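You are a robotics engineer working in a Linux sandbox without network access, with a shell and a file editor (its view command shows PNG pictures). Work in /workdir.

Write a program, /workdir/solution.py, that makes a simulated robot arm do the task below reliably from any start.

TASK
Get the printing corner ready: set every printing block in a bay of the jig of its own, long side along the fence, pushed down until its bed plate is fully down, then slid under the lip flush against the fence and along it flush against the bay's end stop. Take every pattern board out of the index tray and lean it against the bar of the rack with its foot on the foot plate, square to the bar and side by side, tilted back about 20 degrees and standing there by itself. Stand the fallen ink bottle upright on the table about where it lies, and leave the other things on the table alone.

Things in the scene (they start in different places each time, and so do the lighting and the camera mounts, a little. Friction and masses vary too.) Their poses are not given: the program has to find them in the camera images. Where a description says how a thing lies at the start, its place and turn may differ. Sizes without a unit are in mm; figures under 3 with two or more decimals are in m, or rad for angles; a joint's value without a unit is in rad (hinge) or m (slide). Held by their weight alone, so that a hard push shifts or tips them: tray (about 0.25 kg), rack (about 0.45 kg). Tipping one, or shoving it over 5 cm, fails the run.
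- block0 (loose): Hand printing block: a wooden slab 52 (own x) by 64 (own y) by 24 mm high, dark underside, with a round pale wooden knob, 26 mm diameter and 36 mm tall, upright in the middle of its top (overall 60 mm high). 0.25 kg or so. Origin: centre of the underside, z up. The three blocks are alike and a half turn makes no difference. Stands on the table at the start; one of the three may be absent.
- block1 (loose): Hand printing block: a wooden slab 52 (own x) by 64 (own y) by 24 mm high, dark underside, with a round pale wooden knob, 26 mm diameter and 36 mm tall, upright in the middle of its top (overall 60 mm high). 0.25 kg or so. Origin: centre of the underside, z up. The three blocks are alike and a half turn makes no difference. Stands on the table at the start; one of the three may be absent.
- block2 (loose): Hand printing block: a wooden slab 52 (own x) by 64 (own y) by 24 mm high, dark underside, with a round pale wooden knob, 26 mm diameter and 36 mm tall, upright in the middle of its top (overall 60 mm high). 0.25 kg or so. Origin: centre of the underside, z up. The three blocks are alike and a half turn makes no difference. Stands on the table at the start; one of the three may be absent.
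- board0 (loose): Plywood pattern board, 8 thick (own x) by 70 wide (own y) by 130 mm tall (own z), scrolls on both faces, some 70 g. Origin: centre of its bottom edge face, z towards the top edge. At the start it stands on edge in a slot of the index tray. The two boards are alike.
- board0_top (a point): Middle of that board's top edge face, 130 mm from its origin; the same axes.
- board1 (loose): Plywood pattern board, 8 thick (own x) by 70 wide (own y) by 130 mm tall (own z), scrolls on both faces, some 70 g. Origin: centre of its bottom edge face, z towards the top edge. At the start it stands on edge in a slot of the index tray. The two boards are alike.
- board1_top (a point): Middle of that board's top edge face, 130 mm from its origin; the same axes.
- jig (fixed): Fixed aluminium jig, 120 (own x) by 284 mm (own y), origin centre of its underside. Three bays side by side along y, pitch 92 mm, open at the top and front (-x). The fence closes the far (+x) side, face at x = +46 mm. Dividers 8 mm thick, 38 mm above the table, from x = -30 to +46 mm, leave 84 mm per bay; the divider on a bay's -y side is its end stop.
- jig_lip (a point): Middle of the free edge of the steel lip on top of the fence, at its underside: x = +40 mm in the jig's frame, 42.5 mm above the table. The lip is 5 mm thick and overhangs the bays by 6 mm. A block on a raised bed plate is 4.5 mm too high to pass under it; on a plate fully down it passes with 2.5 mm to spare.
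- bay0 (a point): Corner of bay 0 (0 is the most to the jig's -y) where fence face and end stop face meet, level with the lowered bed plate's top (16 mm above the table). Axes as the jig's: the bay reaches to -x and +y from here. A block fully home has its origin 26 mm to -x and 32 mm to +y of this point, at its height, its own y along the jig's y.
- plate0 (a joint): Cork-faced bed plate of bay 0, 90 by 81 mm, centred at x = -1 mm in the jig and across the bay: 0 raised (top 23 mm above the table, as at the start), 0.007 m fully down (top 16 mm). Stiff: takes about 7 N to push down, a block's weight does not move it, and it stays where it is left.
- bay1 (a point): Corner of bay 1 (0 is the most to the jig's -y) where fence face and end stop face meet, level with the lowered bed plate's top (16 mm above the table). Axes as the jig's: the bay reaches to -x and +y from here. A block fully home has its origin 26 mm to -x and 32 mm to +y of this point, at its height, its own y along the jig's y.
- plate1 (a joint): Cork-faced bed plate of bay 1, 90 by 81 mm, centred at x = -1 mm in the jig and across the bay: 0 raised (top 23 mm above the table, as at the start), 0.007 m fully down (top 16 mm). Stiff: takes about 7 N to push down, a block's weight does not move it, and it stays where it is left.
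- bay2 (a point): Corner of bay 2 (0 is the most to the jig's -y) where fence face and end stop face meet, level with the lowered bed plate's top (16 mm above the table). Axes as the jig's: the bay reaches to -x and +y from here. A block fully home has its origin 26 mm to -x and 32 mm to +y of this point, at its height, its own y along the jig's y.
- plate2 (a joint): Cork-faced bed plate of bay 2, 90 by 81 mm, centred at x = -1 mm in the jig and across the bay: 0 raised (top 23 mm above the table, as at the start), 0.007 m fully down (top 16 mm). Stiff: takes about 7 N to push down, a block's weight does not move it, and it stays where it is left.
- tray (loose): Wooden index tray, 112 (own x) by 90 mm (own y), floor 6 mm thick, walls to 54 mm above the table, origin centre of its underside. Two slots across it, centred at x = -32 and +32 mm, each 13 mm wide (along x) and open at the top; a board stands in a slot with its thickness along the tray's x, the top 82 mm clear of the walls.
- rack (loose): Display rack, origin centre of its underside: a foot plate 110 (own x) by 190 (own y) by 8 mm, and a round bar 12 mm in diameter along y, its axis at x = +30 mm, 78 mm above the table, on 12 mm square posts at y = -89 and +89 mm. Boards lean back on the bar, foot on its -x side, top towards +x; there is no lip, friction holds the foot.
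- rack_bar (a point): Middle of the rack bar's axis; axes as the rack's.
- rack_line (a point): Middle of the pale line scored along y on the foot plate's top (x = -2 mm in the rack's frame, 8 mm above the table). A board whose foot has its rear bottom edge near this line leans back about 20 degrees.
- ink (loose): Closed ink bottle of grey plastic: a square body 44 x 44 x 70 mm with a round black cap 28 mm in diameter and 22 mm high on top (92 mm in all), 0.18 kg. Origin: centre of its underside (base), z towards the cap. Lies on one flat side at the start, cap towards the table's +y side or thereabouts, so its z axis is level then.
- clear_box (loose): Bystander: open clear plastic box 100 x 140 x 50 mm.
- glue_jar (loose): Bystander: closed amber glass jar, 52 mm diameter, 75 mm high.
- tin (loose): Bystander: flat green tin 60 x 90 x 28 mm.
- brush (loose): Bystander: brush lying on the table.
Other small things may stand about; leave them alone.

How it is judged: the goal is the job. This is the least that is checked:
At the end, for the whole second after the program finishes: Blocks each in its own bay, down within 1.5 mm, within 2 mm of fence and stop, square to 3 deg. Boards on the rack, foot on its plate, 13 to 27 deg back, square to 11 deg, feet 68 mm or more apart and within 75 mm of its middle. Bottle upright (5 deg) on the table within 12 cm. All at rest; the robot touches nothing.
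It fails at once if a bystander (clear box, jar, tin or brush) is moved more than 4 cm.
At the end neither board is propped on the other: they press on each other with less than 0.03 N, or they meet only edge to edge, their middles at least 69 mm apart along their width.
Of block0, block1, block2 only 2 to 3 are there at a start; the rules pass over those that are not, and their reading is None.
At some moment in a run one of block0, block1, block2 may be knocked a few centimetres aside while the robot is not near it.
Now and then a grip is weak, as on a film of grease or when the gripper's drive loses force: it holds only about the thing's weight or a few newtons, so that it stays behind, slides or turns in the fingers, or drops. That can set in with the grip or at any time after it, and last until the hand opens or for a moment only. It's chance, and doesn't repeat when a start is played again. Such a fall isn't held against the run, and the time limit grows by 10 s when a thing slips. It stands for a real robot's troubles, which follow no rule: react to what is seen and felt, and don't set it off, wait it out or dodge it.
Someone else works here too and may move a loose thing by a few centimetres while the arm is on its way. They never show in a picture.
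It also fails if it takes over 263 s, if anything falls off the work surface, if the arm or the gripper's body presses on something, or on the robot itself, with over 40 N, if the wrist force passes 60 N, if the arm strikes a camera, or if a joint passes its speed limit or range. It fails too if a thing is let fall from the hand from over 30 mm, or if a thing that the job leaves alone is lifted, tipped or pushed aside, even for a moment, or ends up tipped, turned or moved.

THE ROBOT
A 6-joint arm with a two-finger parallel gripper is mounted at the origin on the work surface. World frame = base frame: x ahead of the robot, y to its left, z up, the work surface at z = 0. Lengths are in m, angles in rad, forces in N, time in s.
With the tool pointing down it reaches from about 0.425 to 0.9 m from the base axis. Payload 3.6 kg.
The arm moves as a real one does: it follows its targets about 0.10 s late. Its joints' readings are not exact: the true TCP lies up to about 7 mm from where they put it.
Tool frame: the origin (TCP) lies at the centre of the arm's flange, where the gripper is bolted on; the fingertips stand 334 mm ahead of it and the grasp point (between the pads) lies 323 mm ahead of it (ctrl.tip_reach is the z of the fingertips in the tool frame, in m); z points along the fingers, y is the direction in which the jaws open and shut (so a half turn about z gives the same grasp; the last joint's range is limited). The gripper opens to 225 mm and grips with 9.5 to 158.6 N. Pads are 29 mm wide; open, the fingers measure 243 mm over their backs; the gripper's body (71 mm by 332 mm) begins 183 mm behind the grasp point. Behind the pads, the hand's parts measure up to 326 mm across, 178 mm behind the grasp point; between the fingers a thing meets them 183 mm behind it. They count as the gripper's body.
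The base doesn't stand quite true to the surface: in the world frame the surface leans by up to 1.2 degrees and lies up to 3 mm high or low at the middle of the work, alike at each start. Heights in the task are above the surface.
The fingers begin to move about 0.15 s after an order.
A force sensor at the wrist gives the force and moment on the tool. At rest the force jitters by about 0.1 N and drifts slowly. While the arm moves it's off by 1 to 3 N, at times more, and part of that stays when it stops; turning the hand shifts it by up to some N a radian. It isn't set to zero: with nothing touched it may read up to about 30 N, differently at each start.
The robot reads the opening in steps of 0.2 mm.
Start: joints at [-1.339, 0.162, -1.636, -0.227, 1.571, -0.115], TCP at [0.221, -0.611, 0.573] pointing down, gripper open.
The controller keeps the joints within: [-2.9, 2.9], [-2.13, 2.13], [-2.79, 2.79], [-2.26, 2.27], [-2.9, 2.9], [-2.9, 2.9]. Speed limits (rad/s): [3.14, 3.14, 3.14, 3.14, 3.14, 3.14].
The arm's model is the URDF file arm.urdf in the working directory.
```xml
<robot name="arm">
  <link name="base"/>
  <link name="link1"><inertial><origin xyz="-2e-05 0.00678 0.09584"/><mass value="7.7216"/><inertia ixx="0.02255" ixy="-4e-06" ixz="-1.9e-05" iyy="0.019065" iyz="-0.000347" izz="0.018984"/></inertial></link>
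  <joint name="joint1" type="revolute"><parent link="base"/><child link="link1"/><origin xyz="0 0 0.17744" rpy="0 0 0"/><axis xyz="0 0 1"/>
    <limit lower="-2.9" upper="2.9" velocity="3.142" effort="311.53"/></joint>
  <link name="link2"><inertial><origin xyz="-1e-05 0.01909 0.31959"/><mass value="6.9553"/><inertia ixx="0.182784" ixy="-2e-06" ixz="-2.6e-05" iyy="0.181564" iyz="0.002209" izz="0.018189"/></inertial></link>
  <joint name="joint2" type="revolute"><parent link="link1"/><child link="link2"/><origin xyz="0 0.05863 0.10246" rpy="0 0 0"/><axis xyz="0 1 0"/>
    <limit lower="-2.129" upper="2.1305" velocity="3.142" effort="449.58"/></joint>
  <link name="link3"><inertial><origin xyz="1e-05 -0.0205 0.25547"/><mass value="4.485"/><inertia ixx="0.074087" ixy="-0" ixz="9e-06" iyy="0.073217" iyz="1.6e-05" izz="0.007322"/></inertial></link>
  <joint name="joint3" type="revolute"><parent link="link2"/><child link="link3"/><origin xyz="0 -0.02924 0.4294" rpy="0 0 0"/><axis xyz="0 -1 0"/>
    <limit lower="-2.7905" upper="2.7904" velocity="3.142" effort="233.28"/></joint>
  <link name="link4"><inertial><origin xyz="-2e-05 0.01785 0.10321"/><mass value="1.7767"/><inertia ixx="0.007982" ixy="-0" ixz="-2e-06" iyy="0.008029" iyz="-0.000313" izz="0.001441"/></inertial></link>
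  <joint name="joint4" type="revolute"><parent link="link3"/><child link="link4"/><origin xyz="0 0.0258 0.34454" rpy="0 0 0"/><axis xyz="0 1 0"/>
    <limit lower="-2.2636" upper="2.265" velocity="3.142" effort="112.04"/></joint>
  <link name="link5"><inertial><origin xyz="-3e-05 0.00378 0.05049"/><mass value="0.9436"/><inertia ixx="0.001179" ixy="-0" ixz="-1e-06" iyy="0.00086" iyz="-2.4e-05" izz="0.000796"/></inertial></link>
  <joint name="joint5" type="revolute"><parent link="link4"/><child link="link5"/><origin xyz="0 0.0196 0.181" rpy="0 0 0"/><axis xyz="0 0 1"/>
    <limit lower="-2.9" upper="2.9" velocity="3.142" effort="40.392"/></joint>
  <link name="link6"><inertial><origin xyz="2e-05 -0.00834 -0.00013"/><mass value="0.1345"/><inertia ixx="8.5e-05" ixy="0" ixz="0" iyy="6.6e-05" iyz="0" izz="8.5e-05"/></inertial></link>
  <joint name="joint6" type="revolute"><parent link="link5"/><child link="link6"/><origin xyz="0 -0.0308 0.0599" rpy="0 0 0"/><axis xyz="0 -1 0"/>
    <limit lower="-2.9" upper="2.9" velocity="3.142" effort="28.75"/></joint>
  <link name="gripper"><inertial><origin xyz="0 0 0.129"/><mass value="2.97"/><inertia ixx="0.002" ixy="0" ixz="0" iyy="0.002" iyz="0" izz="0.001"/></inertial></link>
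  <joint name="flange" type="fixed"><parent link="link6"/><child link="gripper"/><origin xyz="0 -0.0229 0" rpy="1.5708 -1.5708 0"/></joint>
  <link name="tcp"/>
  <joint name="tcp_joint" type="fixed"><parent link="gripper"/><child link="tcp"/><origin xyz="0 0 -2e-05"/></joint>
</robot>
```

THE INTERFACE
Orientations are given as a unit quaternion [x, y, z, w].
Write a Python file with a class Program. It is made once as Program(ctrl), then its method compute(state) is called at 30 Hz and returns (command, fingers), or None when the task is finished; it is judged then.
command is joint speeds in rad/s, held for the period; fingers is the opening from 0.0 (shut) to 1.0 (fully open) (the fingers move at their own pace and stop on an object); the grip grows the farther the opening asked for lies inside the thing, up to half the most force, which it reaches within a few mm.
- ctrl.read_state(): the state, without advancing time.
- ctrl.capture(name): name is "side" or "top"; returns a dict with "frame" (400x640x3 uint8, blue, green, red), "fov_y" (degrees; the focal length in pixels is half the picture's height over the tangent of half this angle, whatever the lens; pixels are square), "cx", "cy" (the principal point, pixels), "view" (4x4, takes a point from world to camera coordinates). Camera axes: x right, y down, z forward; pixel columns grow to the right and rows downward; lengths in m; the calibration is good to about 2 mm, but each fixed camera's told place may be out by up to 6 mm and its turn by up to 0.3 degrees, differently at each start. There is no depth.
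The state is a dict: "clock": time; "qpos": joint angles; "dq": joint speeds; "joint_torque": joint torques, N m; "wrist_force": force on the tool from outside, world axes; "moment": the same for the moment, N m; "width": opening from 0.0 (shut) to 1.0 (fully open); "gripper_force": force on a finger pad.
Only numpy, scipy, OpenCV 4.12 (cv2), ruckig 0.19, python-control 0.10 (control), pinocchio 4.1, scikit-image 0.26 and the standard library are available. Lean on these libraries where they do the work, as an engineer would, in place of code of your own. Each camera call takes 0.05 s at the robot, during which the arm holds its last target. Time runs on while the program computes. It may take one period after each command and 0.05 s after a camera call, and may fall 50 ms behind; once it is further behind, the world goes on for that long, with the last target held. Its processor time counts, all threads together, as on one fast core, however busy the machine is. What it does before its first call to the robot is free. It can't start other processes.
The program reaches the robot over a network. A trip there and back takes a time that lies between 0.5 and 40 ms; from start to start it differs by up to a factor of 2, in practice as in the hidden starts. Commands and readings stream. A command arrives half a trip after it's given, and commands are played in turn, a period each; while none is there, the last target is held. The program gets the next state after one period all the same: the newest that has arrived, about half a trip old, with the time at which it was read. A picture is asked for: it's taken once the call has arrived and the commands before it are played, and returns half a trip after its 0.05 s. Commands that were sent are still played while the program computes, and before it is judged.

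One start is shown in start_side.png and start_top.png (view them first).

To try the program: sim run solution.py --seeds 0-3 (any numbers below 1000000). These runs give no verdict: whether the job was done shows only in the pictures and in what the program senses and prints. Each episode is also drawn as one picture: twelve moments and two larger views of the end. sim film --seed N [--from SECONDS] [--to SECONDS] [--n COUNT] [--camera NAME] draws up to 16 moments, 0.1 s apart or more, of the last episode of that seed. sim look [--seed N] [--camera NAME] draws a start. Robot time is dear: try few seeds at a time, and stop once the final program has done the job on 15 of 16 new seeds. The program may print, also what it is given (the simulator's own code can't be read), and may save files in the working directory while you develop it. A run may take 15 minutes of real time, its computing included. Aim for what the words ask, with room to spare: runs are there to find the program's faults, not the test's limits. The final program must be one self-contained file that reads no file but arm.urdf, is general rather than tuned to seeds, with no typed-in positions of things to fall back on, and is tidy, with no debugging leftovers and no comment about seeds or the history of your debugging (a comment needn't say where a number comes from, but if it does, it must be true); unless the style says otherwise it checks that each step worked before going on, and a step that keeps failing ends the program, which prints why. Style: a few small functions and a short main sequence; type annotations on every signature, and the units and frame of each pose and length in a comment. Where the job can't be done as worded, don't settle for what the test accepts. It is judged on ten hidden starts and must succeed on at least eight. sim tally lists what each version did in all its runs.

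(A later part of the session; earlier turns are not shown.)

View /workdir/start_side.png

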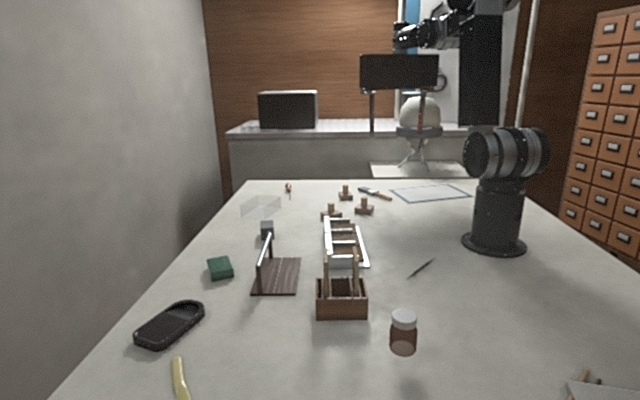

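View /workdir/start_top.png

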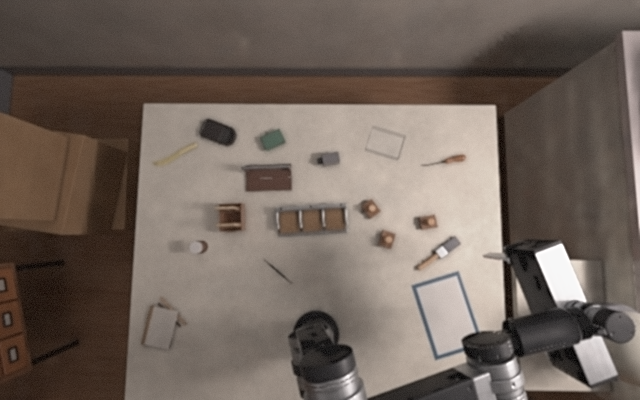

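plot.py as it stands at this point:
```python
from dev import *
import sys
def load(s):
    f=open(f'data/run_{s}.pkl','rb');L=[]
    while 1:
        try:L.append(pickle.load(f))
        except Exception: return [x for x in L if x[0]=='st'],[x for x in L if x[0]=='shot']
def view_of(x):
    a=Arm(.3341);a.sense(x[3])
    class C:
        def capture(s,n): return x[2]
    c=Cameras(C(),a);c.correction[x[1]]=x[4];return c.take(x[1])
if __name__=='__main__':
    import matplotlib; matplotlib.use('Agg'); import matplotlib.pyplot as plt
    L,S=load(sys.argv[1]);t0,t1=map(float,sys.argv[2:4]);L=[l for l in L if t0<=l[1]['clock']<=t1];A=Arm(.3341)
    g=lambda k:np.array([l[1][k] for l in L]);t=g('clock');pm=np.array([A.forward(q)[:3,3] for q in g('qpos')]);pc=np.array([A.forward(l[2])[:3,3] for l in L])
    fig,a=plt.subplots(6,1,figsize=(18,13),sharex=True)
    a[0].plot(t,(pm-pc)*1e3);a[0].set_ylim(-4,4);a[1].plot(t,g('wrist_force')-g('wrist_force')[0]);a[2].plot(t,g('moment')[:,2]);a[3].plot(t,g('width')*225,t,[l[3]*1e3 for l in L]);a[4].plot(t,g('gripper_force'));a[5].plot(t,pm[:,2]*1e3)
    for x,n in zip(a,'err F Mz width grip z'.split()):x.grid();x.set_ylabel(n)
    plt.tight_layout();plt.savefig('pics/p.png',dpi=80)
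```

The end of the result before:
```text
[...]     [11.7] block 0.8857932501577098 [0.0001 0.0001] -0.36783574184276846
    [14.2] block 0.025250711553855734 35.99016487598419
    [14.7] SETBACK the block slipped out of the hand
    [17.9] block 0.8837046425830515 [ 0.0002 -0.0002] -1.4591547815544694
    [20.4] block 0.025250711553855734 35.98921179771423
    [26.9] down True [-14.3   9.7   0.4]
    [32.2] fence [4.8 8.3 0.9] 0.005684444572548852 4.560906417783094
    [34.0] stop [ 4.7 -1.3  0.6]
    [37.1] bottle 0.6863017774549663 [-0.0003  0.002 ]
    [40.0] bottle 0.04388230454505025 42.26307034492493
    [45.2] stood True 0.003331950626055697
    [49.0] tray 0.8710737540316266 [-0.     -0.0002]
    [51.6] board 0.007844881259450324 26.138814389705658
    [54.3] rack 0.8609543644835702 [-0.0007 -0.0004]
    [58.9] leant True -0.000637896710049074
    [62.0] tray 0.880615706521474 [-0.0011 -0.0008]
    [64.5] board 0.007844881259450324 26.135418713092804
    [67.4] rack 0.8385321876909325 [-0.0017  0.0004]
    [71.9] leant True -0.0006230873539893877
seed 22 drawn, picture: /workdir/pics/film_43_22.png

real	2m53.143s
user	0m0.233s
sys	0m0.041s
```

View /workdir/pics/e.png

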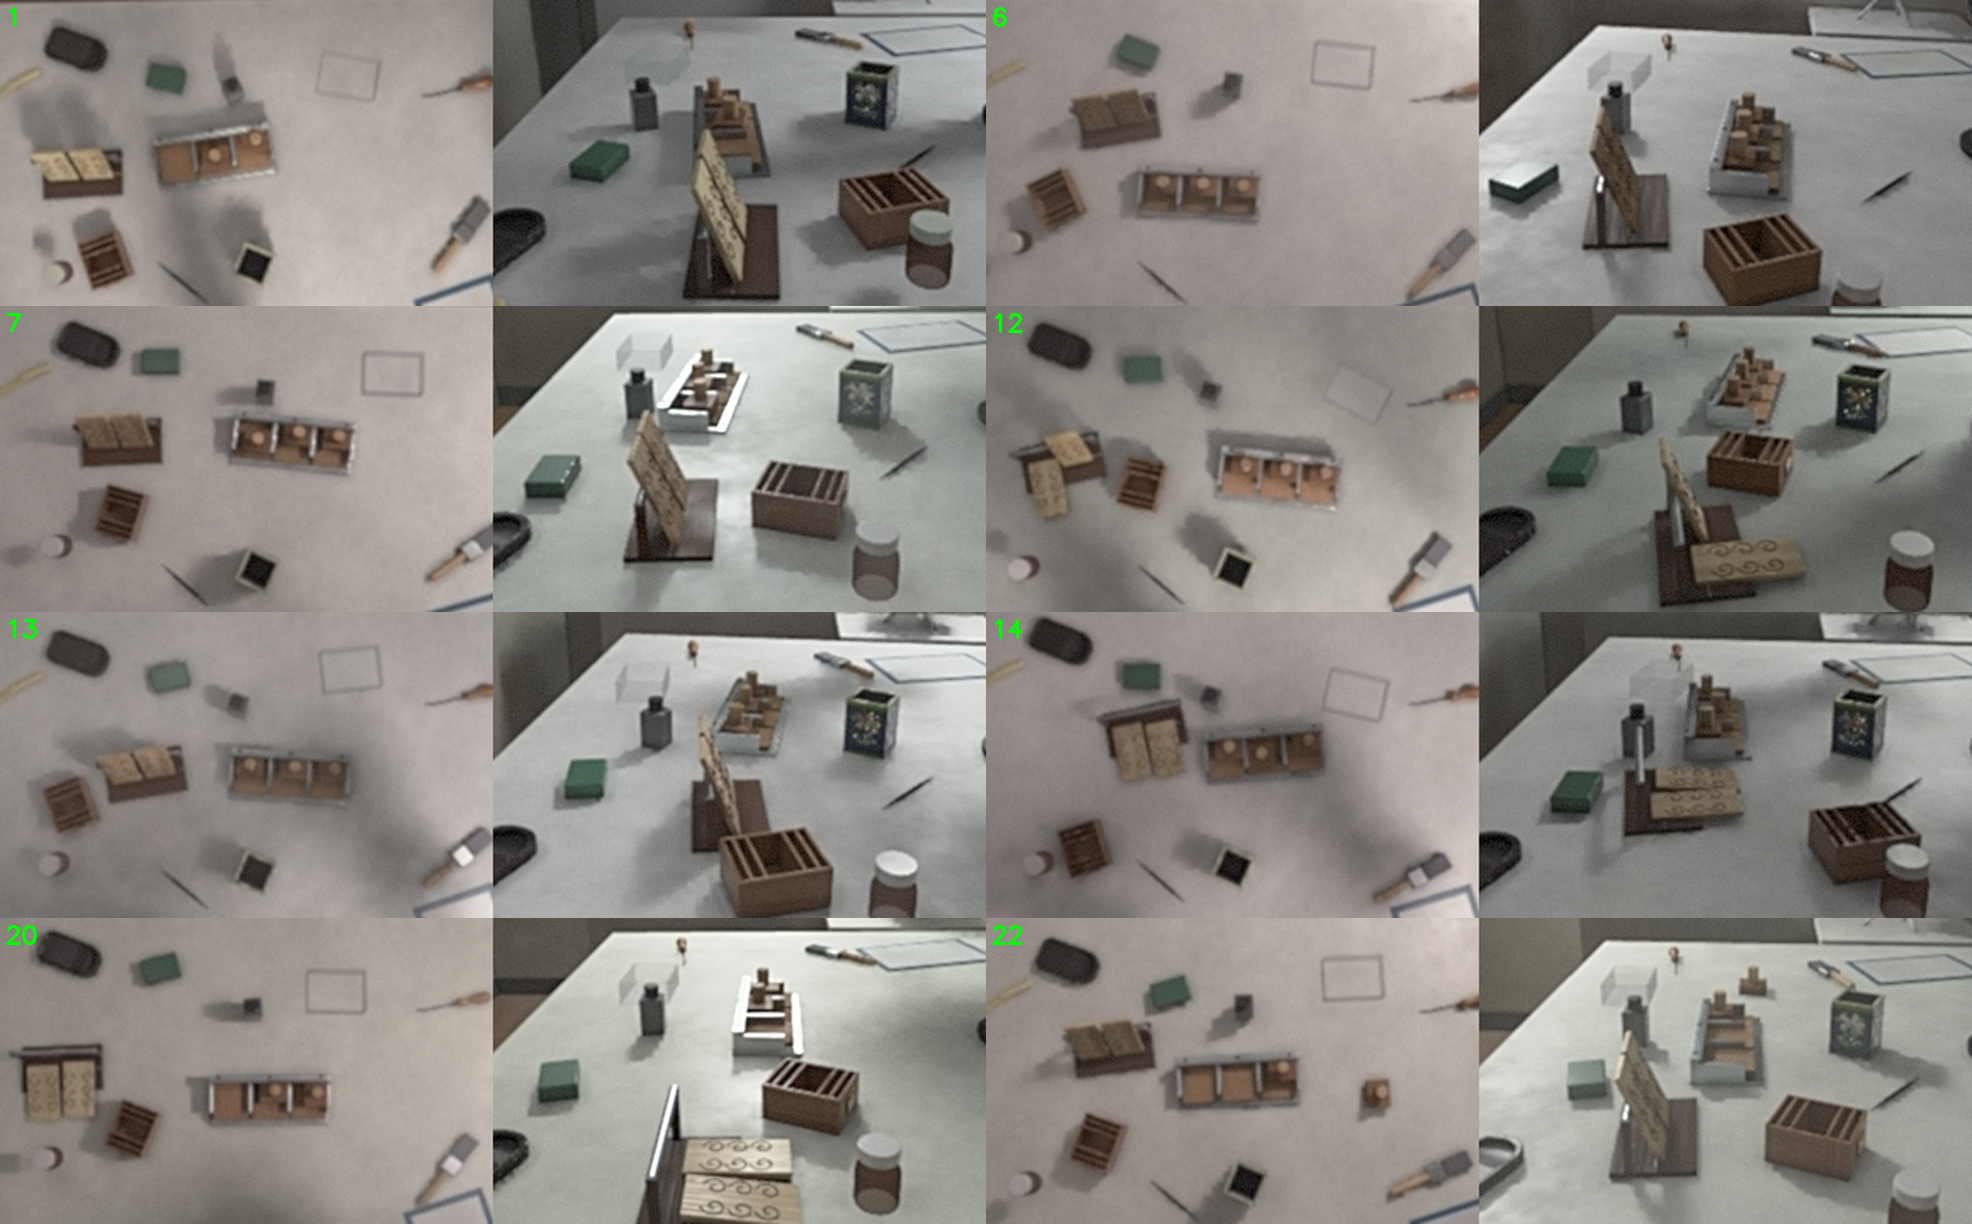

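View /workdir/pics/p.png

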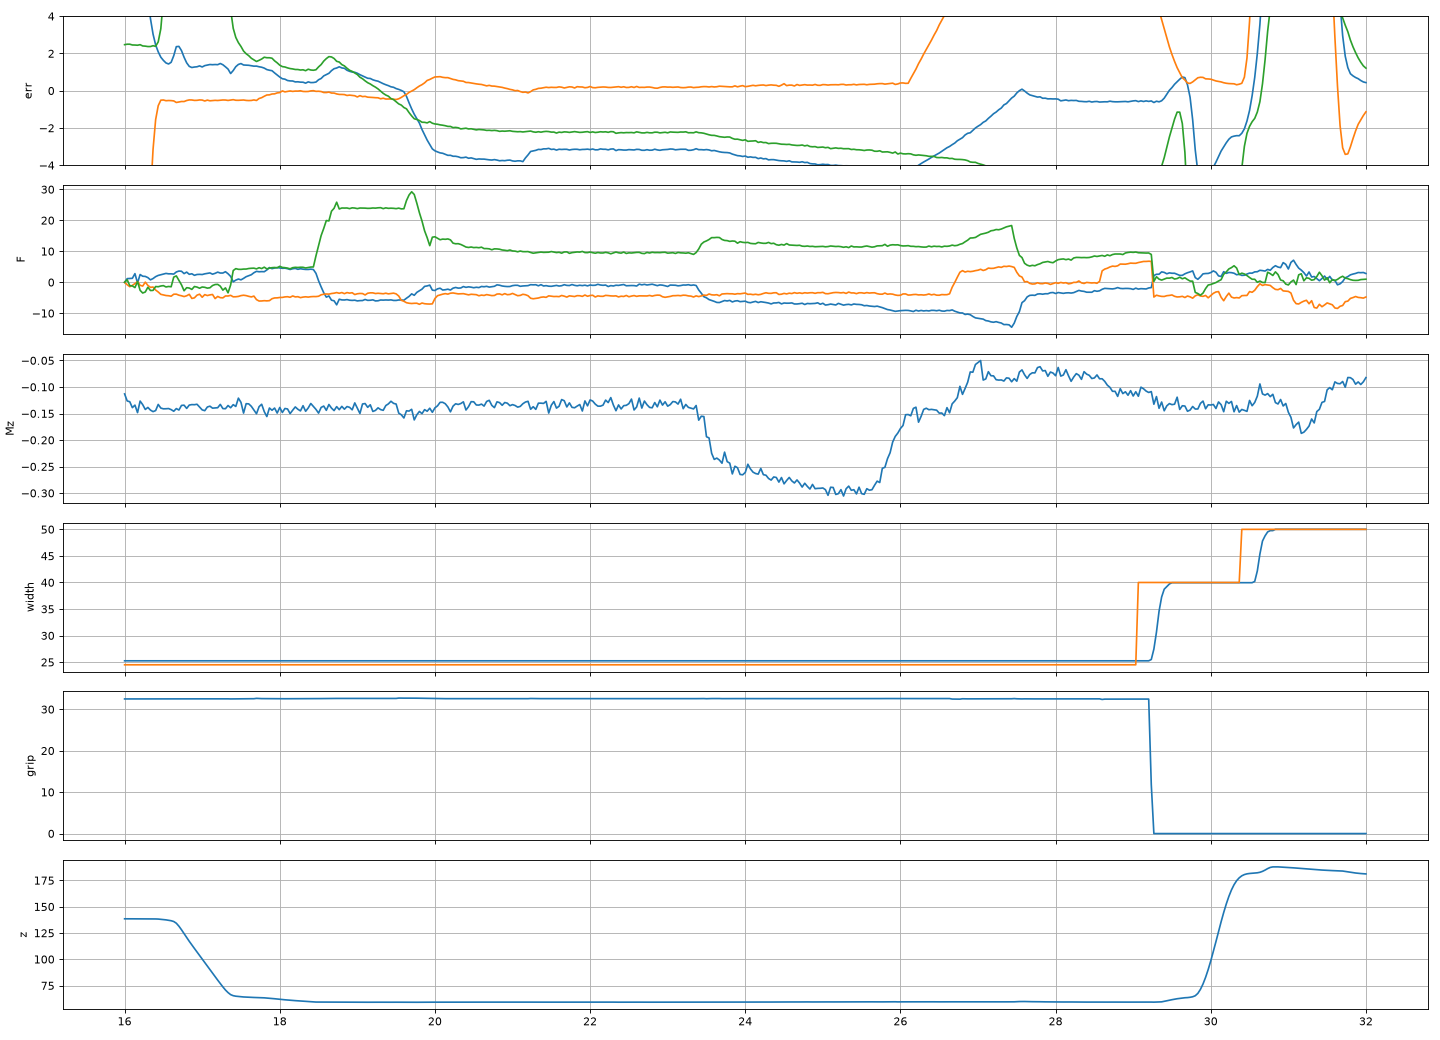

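```bash
cd /workdir; sim film --seed 20 --from 73.0 --to 75.3 --n 12 --camera side; python plot.py 20 64 77; ls -t pics | head -3
```

View /workdir/pics/p.png

```text
picture: /workdir/pics/part_0_20.png
p.png
part_0_20.png
e.png
```

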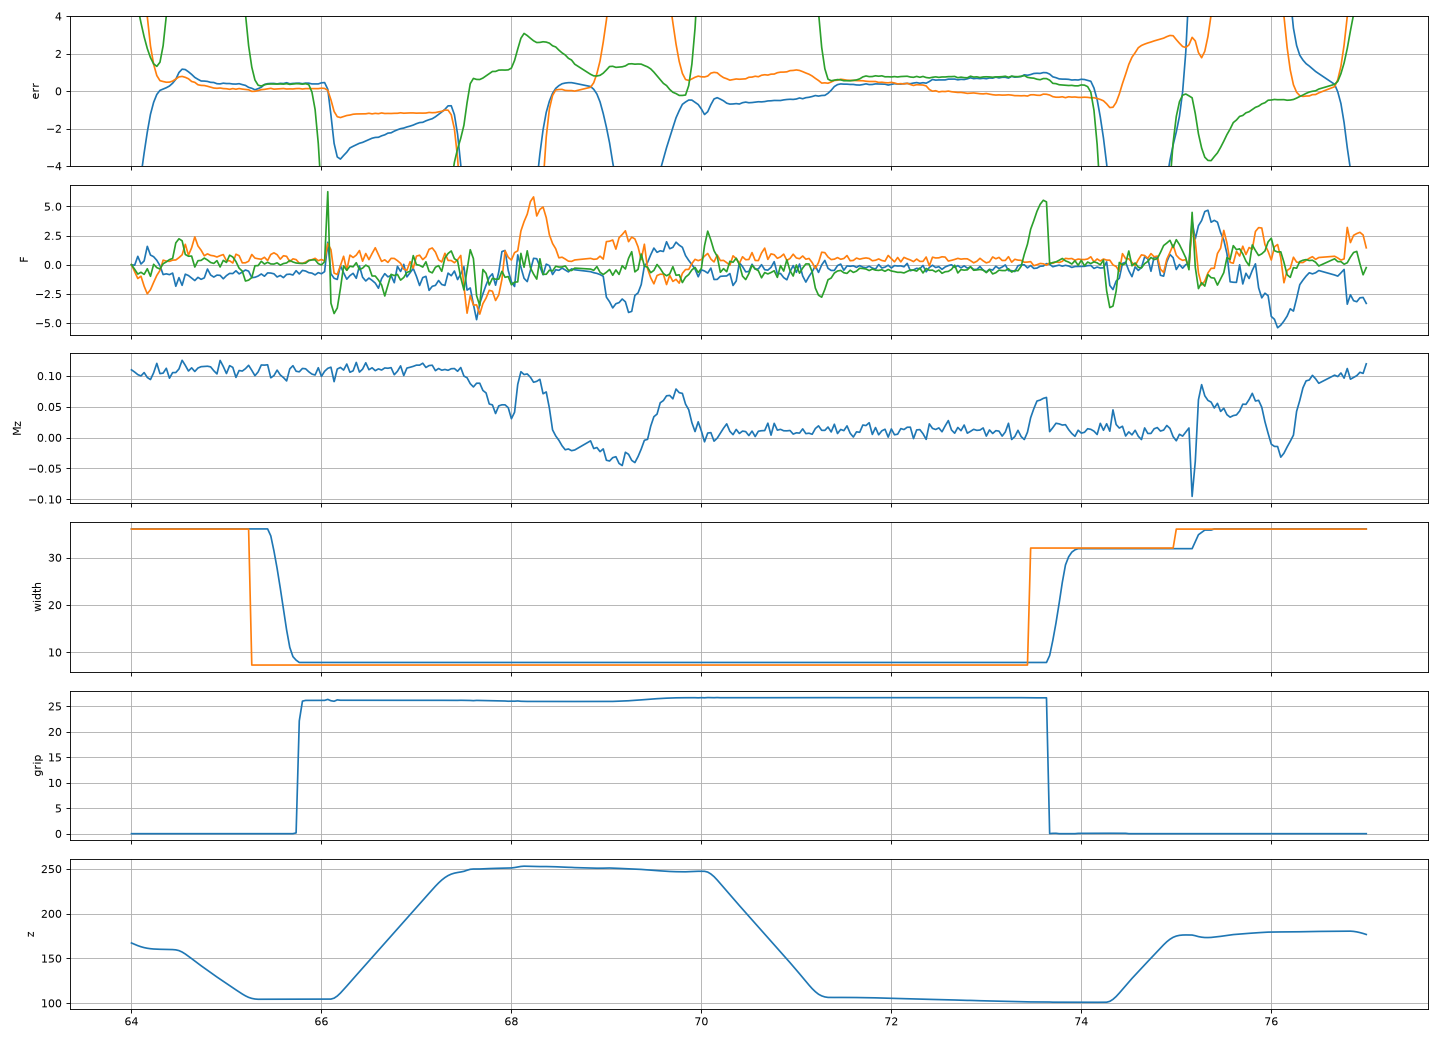

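View /workdir/pics/part_0_20.png

```bash
cd /workdir; cat > t2.py <<'E'
from plot import *
ims=[]
for s in (1,3,6,7,12,13,14,20,22):
    L,S=load(s);cor={x[1]:x[4] for x in S}
    V=lambda x:view_of((*x[:4],cor[x[1]]))
    t0,s0,t1,s1=map(V,(S[0],S[1],S[-2],S[-1]))
    r=find(RACK,[p for t in TILES for p in spun(t,1,.17)],[t0],.27,1)[0].pose
    r2=refine(RACK,r,[s0],np.array([[.002,0,0,0,0,0],[0,0,.002,0,0,0],[0,0,0,0,0,.03]])).pose
    o=[s,(r2-r)[:3,3]*1e3]
    B=[r@shift(-.002,y,.008)@turn(Y*20*DEG) for y in(-.04,.04)];M=[box((-8,0),(-35,35),(0,130),PLYWOOD)]
    fr=np.vstack([ON_TABLE,np.r_[0,0,0,r[:3,1]*.02]])
    f1=refine(M,B[1],[t1,s1],fr);f0=refine(M,B[0],[t1,s1.behind(solids(M,f1.pose))],fr)
    for f in(f0,f1): e=relative(r,f.pose);o+=[e[:3,3]*1e3,Rotation.from_matrix(e[:3,:3]).as_euler('ZYX',True)[:2],round(f.score,2)]
    print(*o)
    if s in(1,6,12,14,20,22):ims+=[overlay(t0,RACK,r,380,str(s)),overlay(s0,RACK,r,380),overlay(s1,M,f1.pose,380),overlay(t1,M,f1.pose,380),overlay(t1,RACK,r,380)]
sheet(ims,5,'pics/q.png')
E
python t2.py
```

View /workdir/pics/q.png

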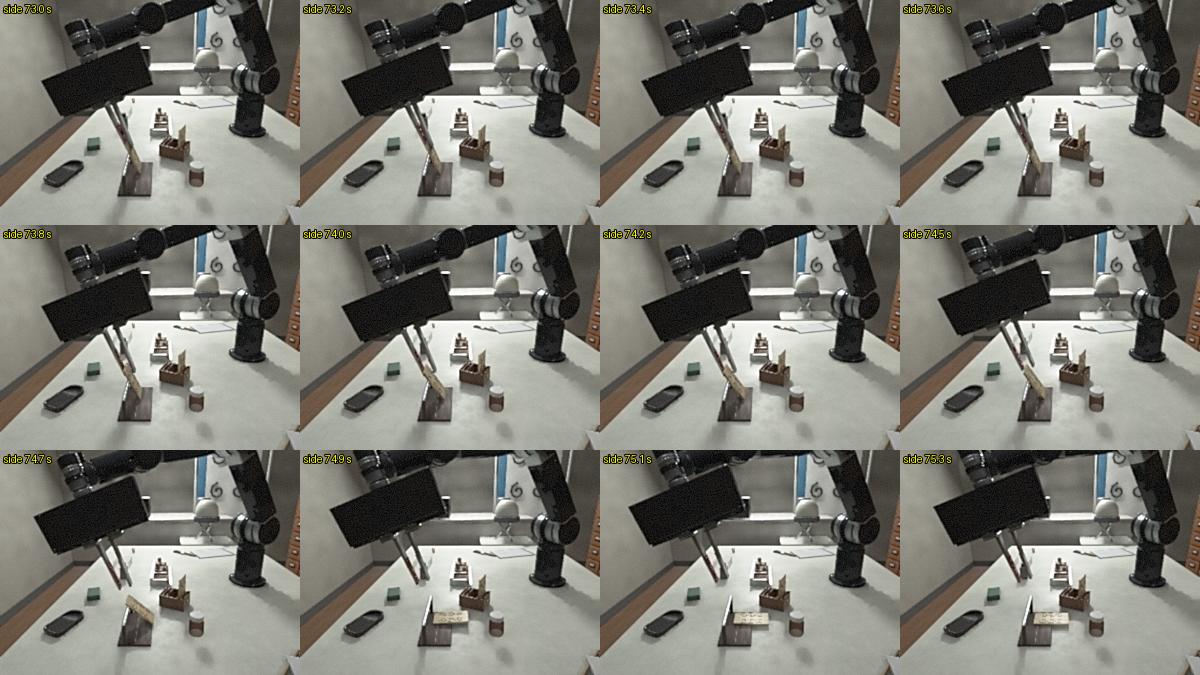

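```text
1 [ 0.28  0.   -4.64] [ -5.96 -37.51   8.  ] [ 0.03 22.67] 0.56 [-3.24 45.09  8.  ] [ 0.34 22.03] 0.53
3 [ 0.6   0.   -3.51] [ -5.02 -38.04   8.  ] [ 3.75 21.93] 0.71 [-2.65 46.14  8.  ] [ 1.82 20.8 ] 0.67
6 [ 2.89  0.   -2.06] [ -0.92 -37.52   8.  ] [ 1.8  20.79] 0.67 [-4.65 43.75  8.  ] [ 0.06 22.44] 0.68
7 [ 0.18  0.   -2.09] [ -5.2  -38.61   8.  ] [ 4.26 22.34] 0.7 [-4.7  44.51  8.  ] [-0.7  21.25] 0.68
12 [-2.14  0.   -4.27] [ -5.66 -37.83   8.  ] [ 0.37 22.32] 0.6 [14.59 43.02  8.  ] [ 4.9  10.57] 0.49
13 [-1.29  0.   -3.11] [ -3.81 -41.43   8.  ] [ 2.23 20.88] 0.62 [-4.11 38.75  8.  ] [ 1.33 22.26] 0.67
14 [ 1.45  0.   -3.04] [ 16.87 -20.83   8.  ] [9.5  6.28] 0.48 [ 8.59 51.84  8.  ] [ 4.21 10.43] 0.53
20 [ 2.03  0.   -3.83] [ 20.39 -34.83   8.  ] [11.48  3.02] 0.42 [21.7  32.09  8.  ] [10.9   2.78] 0.45
22 [ 1.68  0.   -2.75] [ -5.57 -37.36   8.  ] [ 3.22 22.56] 0.64 [-5.3  46.34  8.  ] [ 1.05 21.99] 0.64
```

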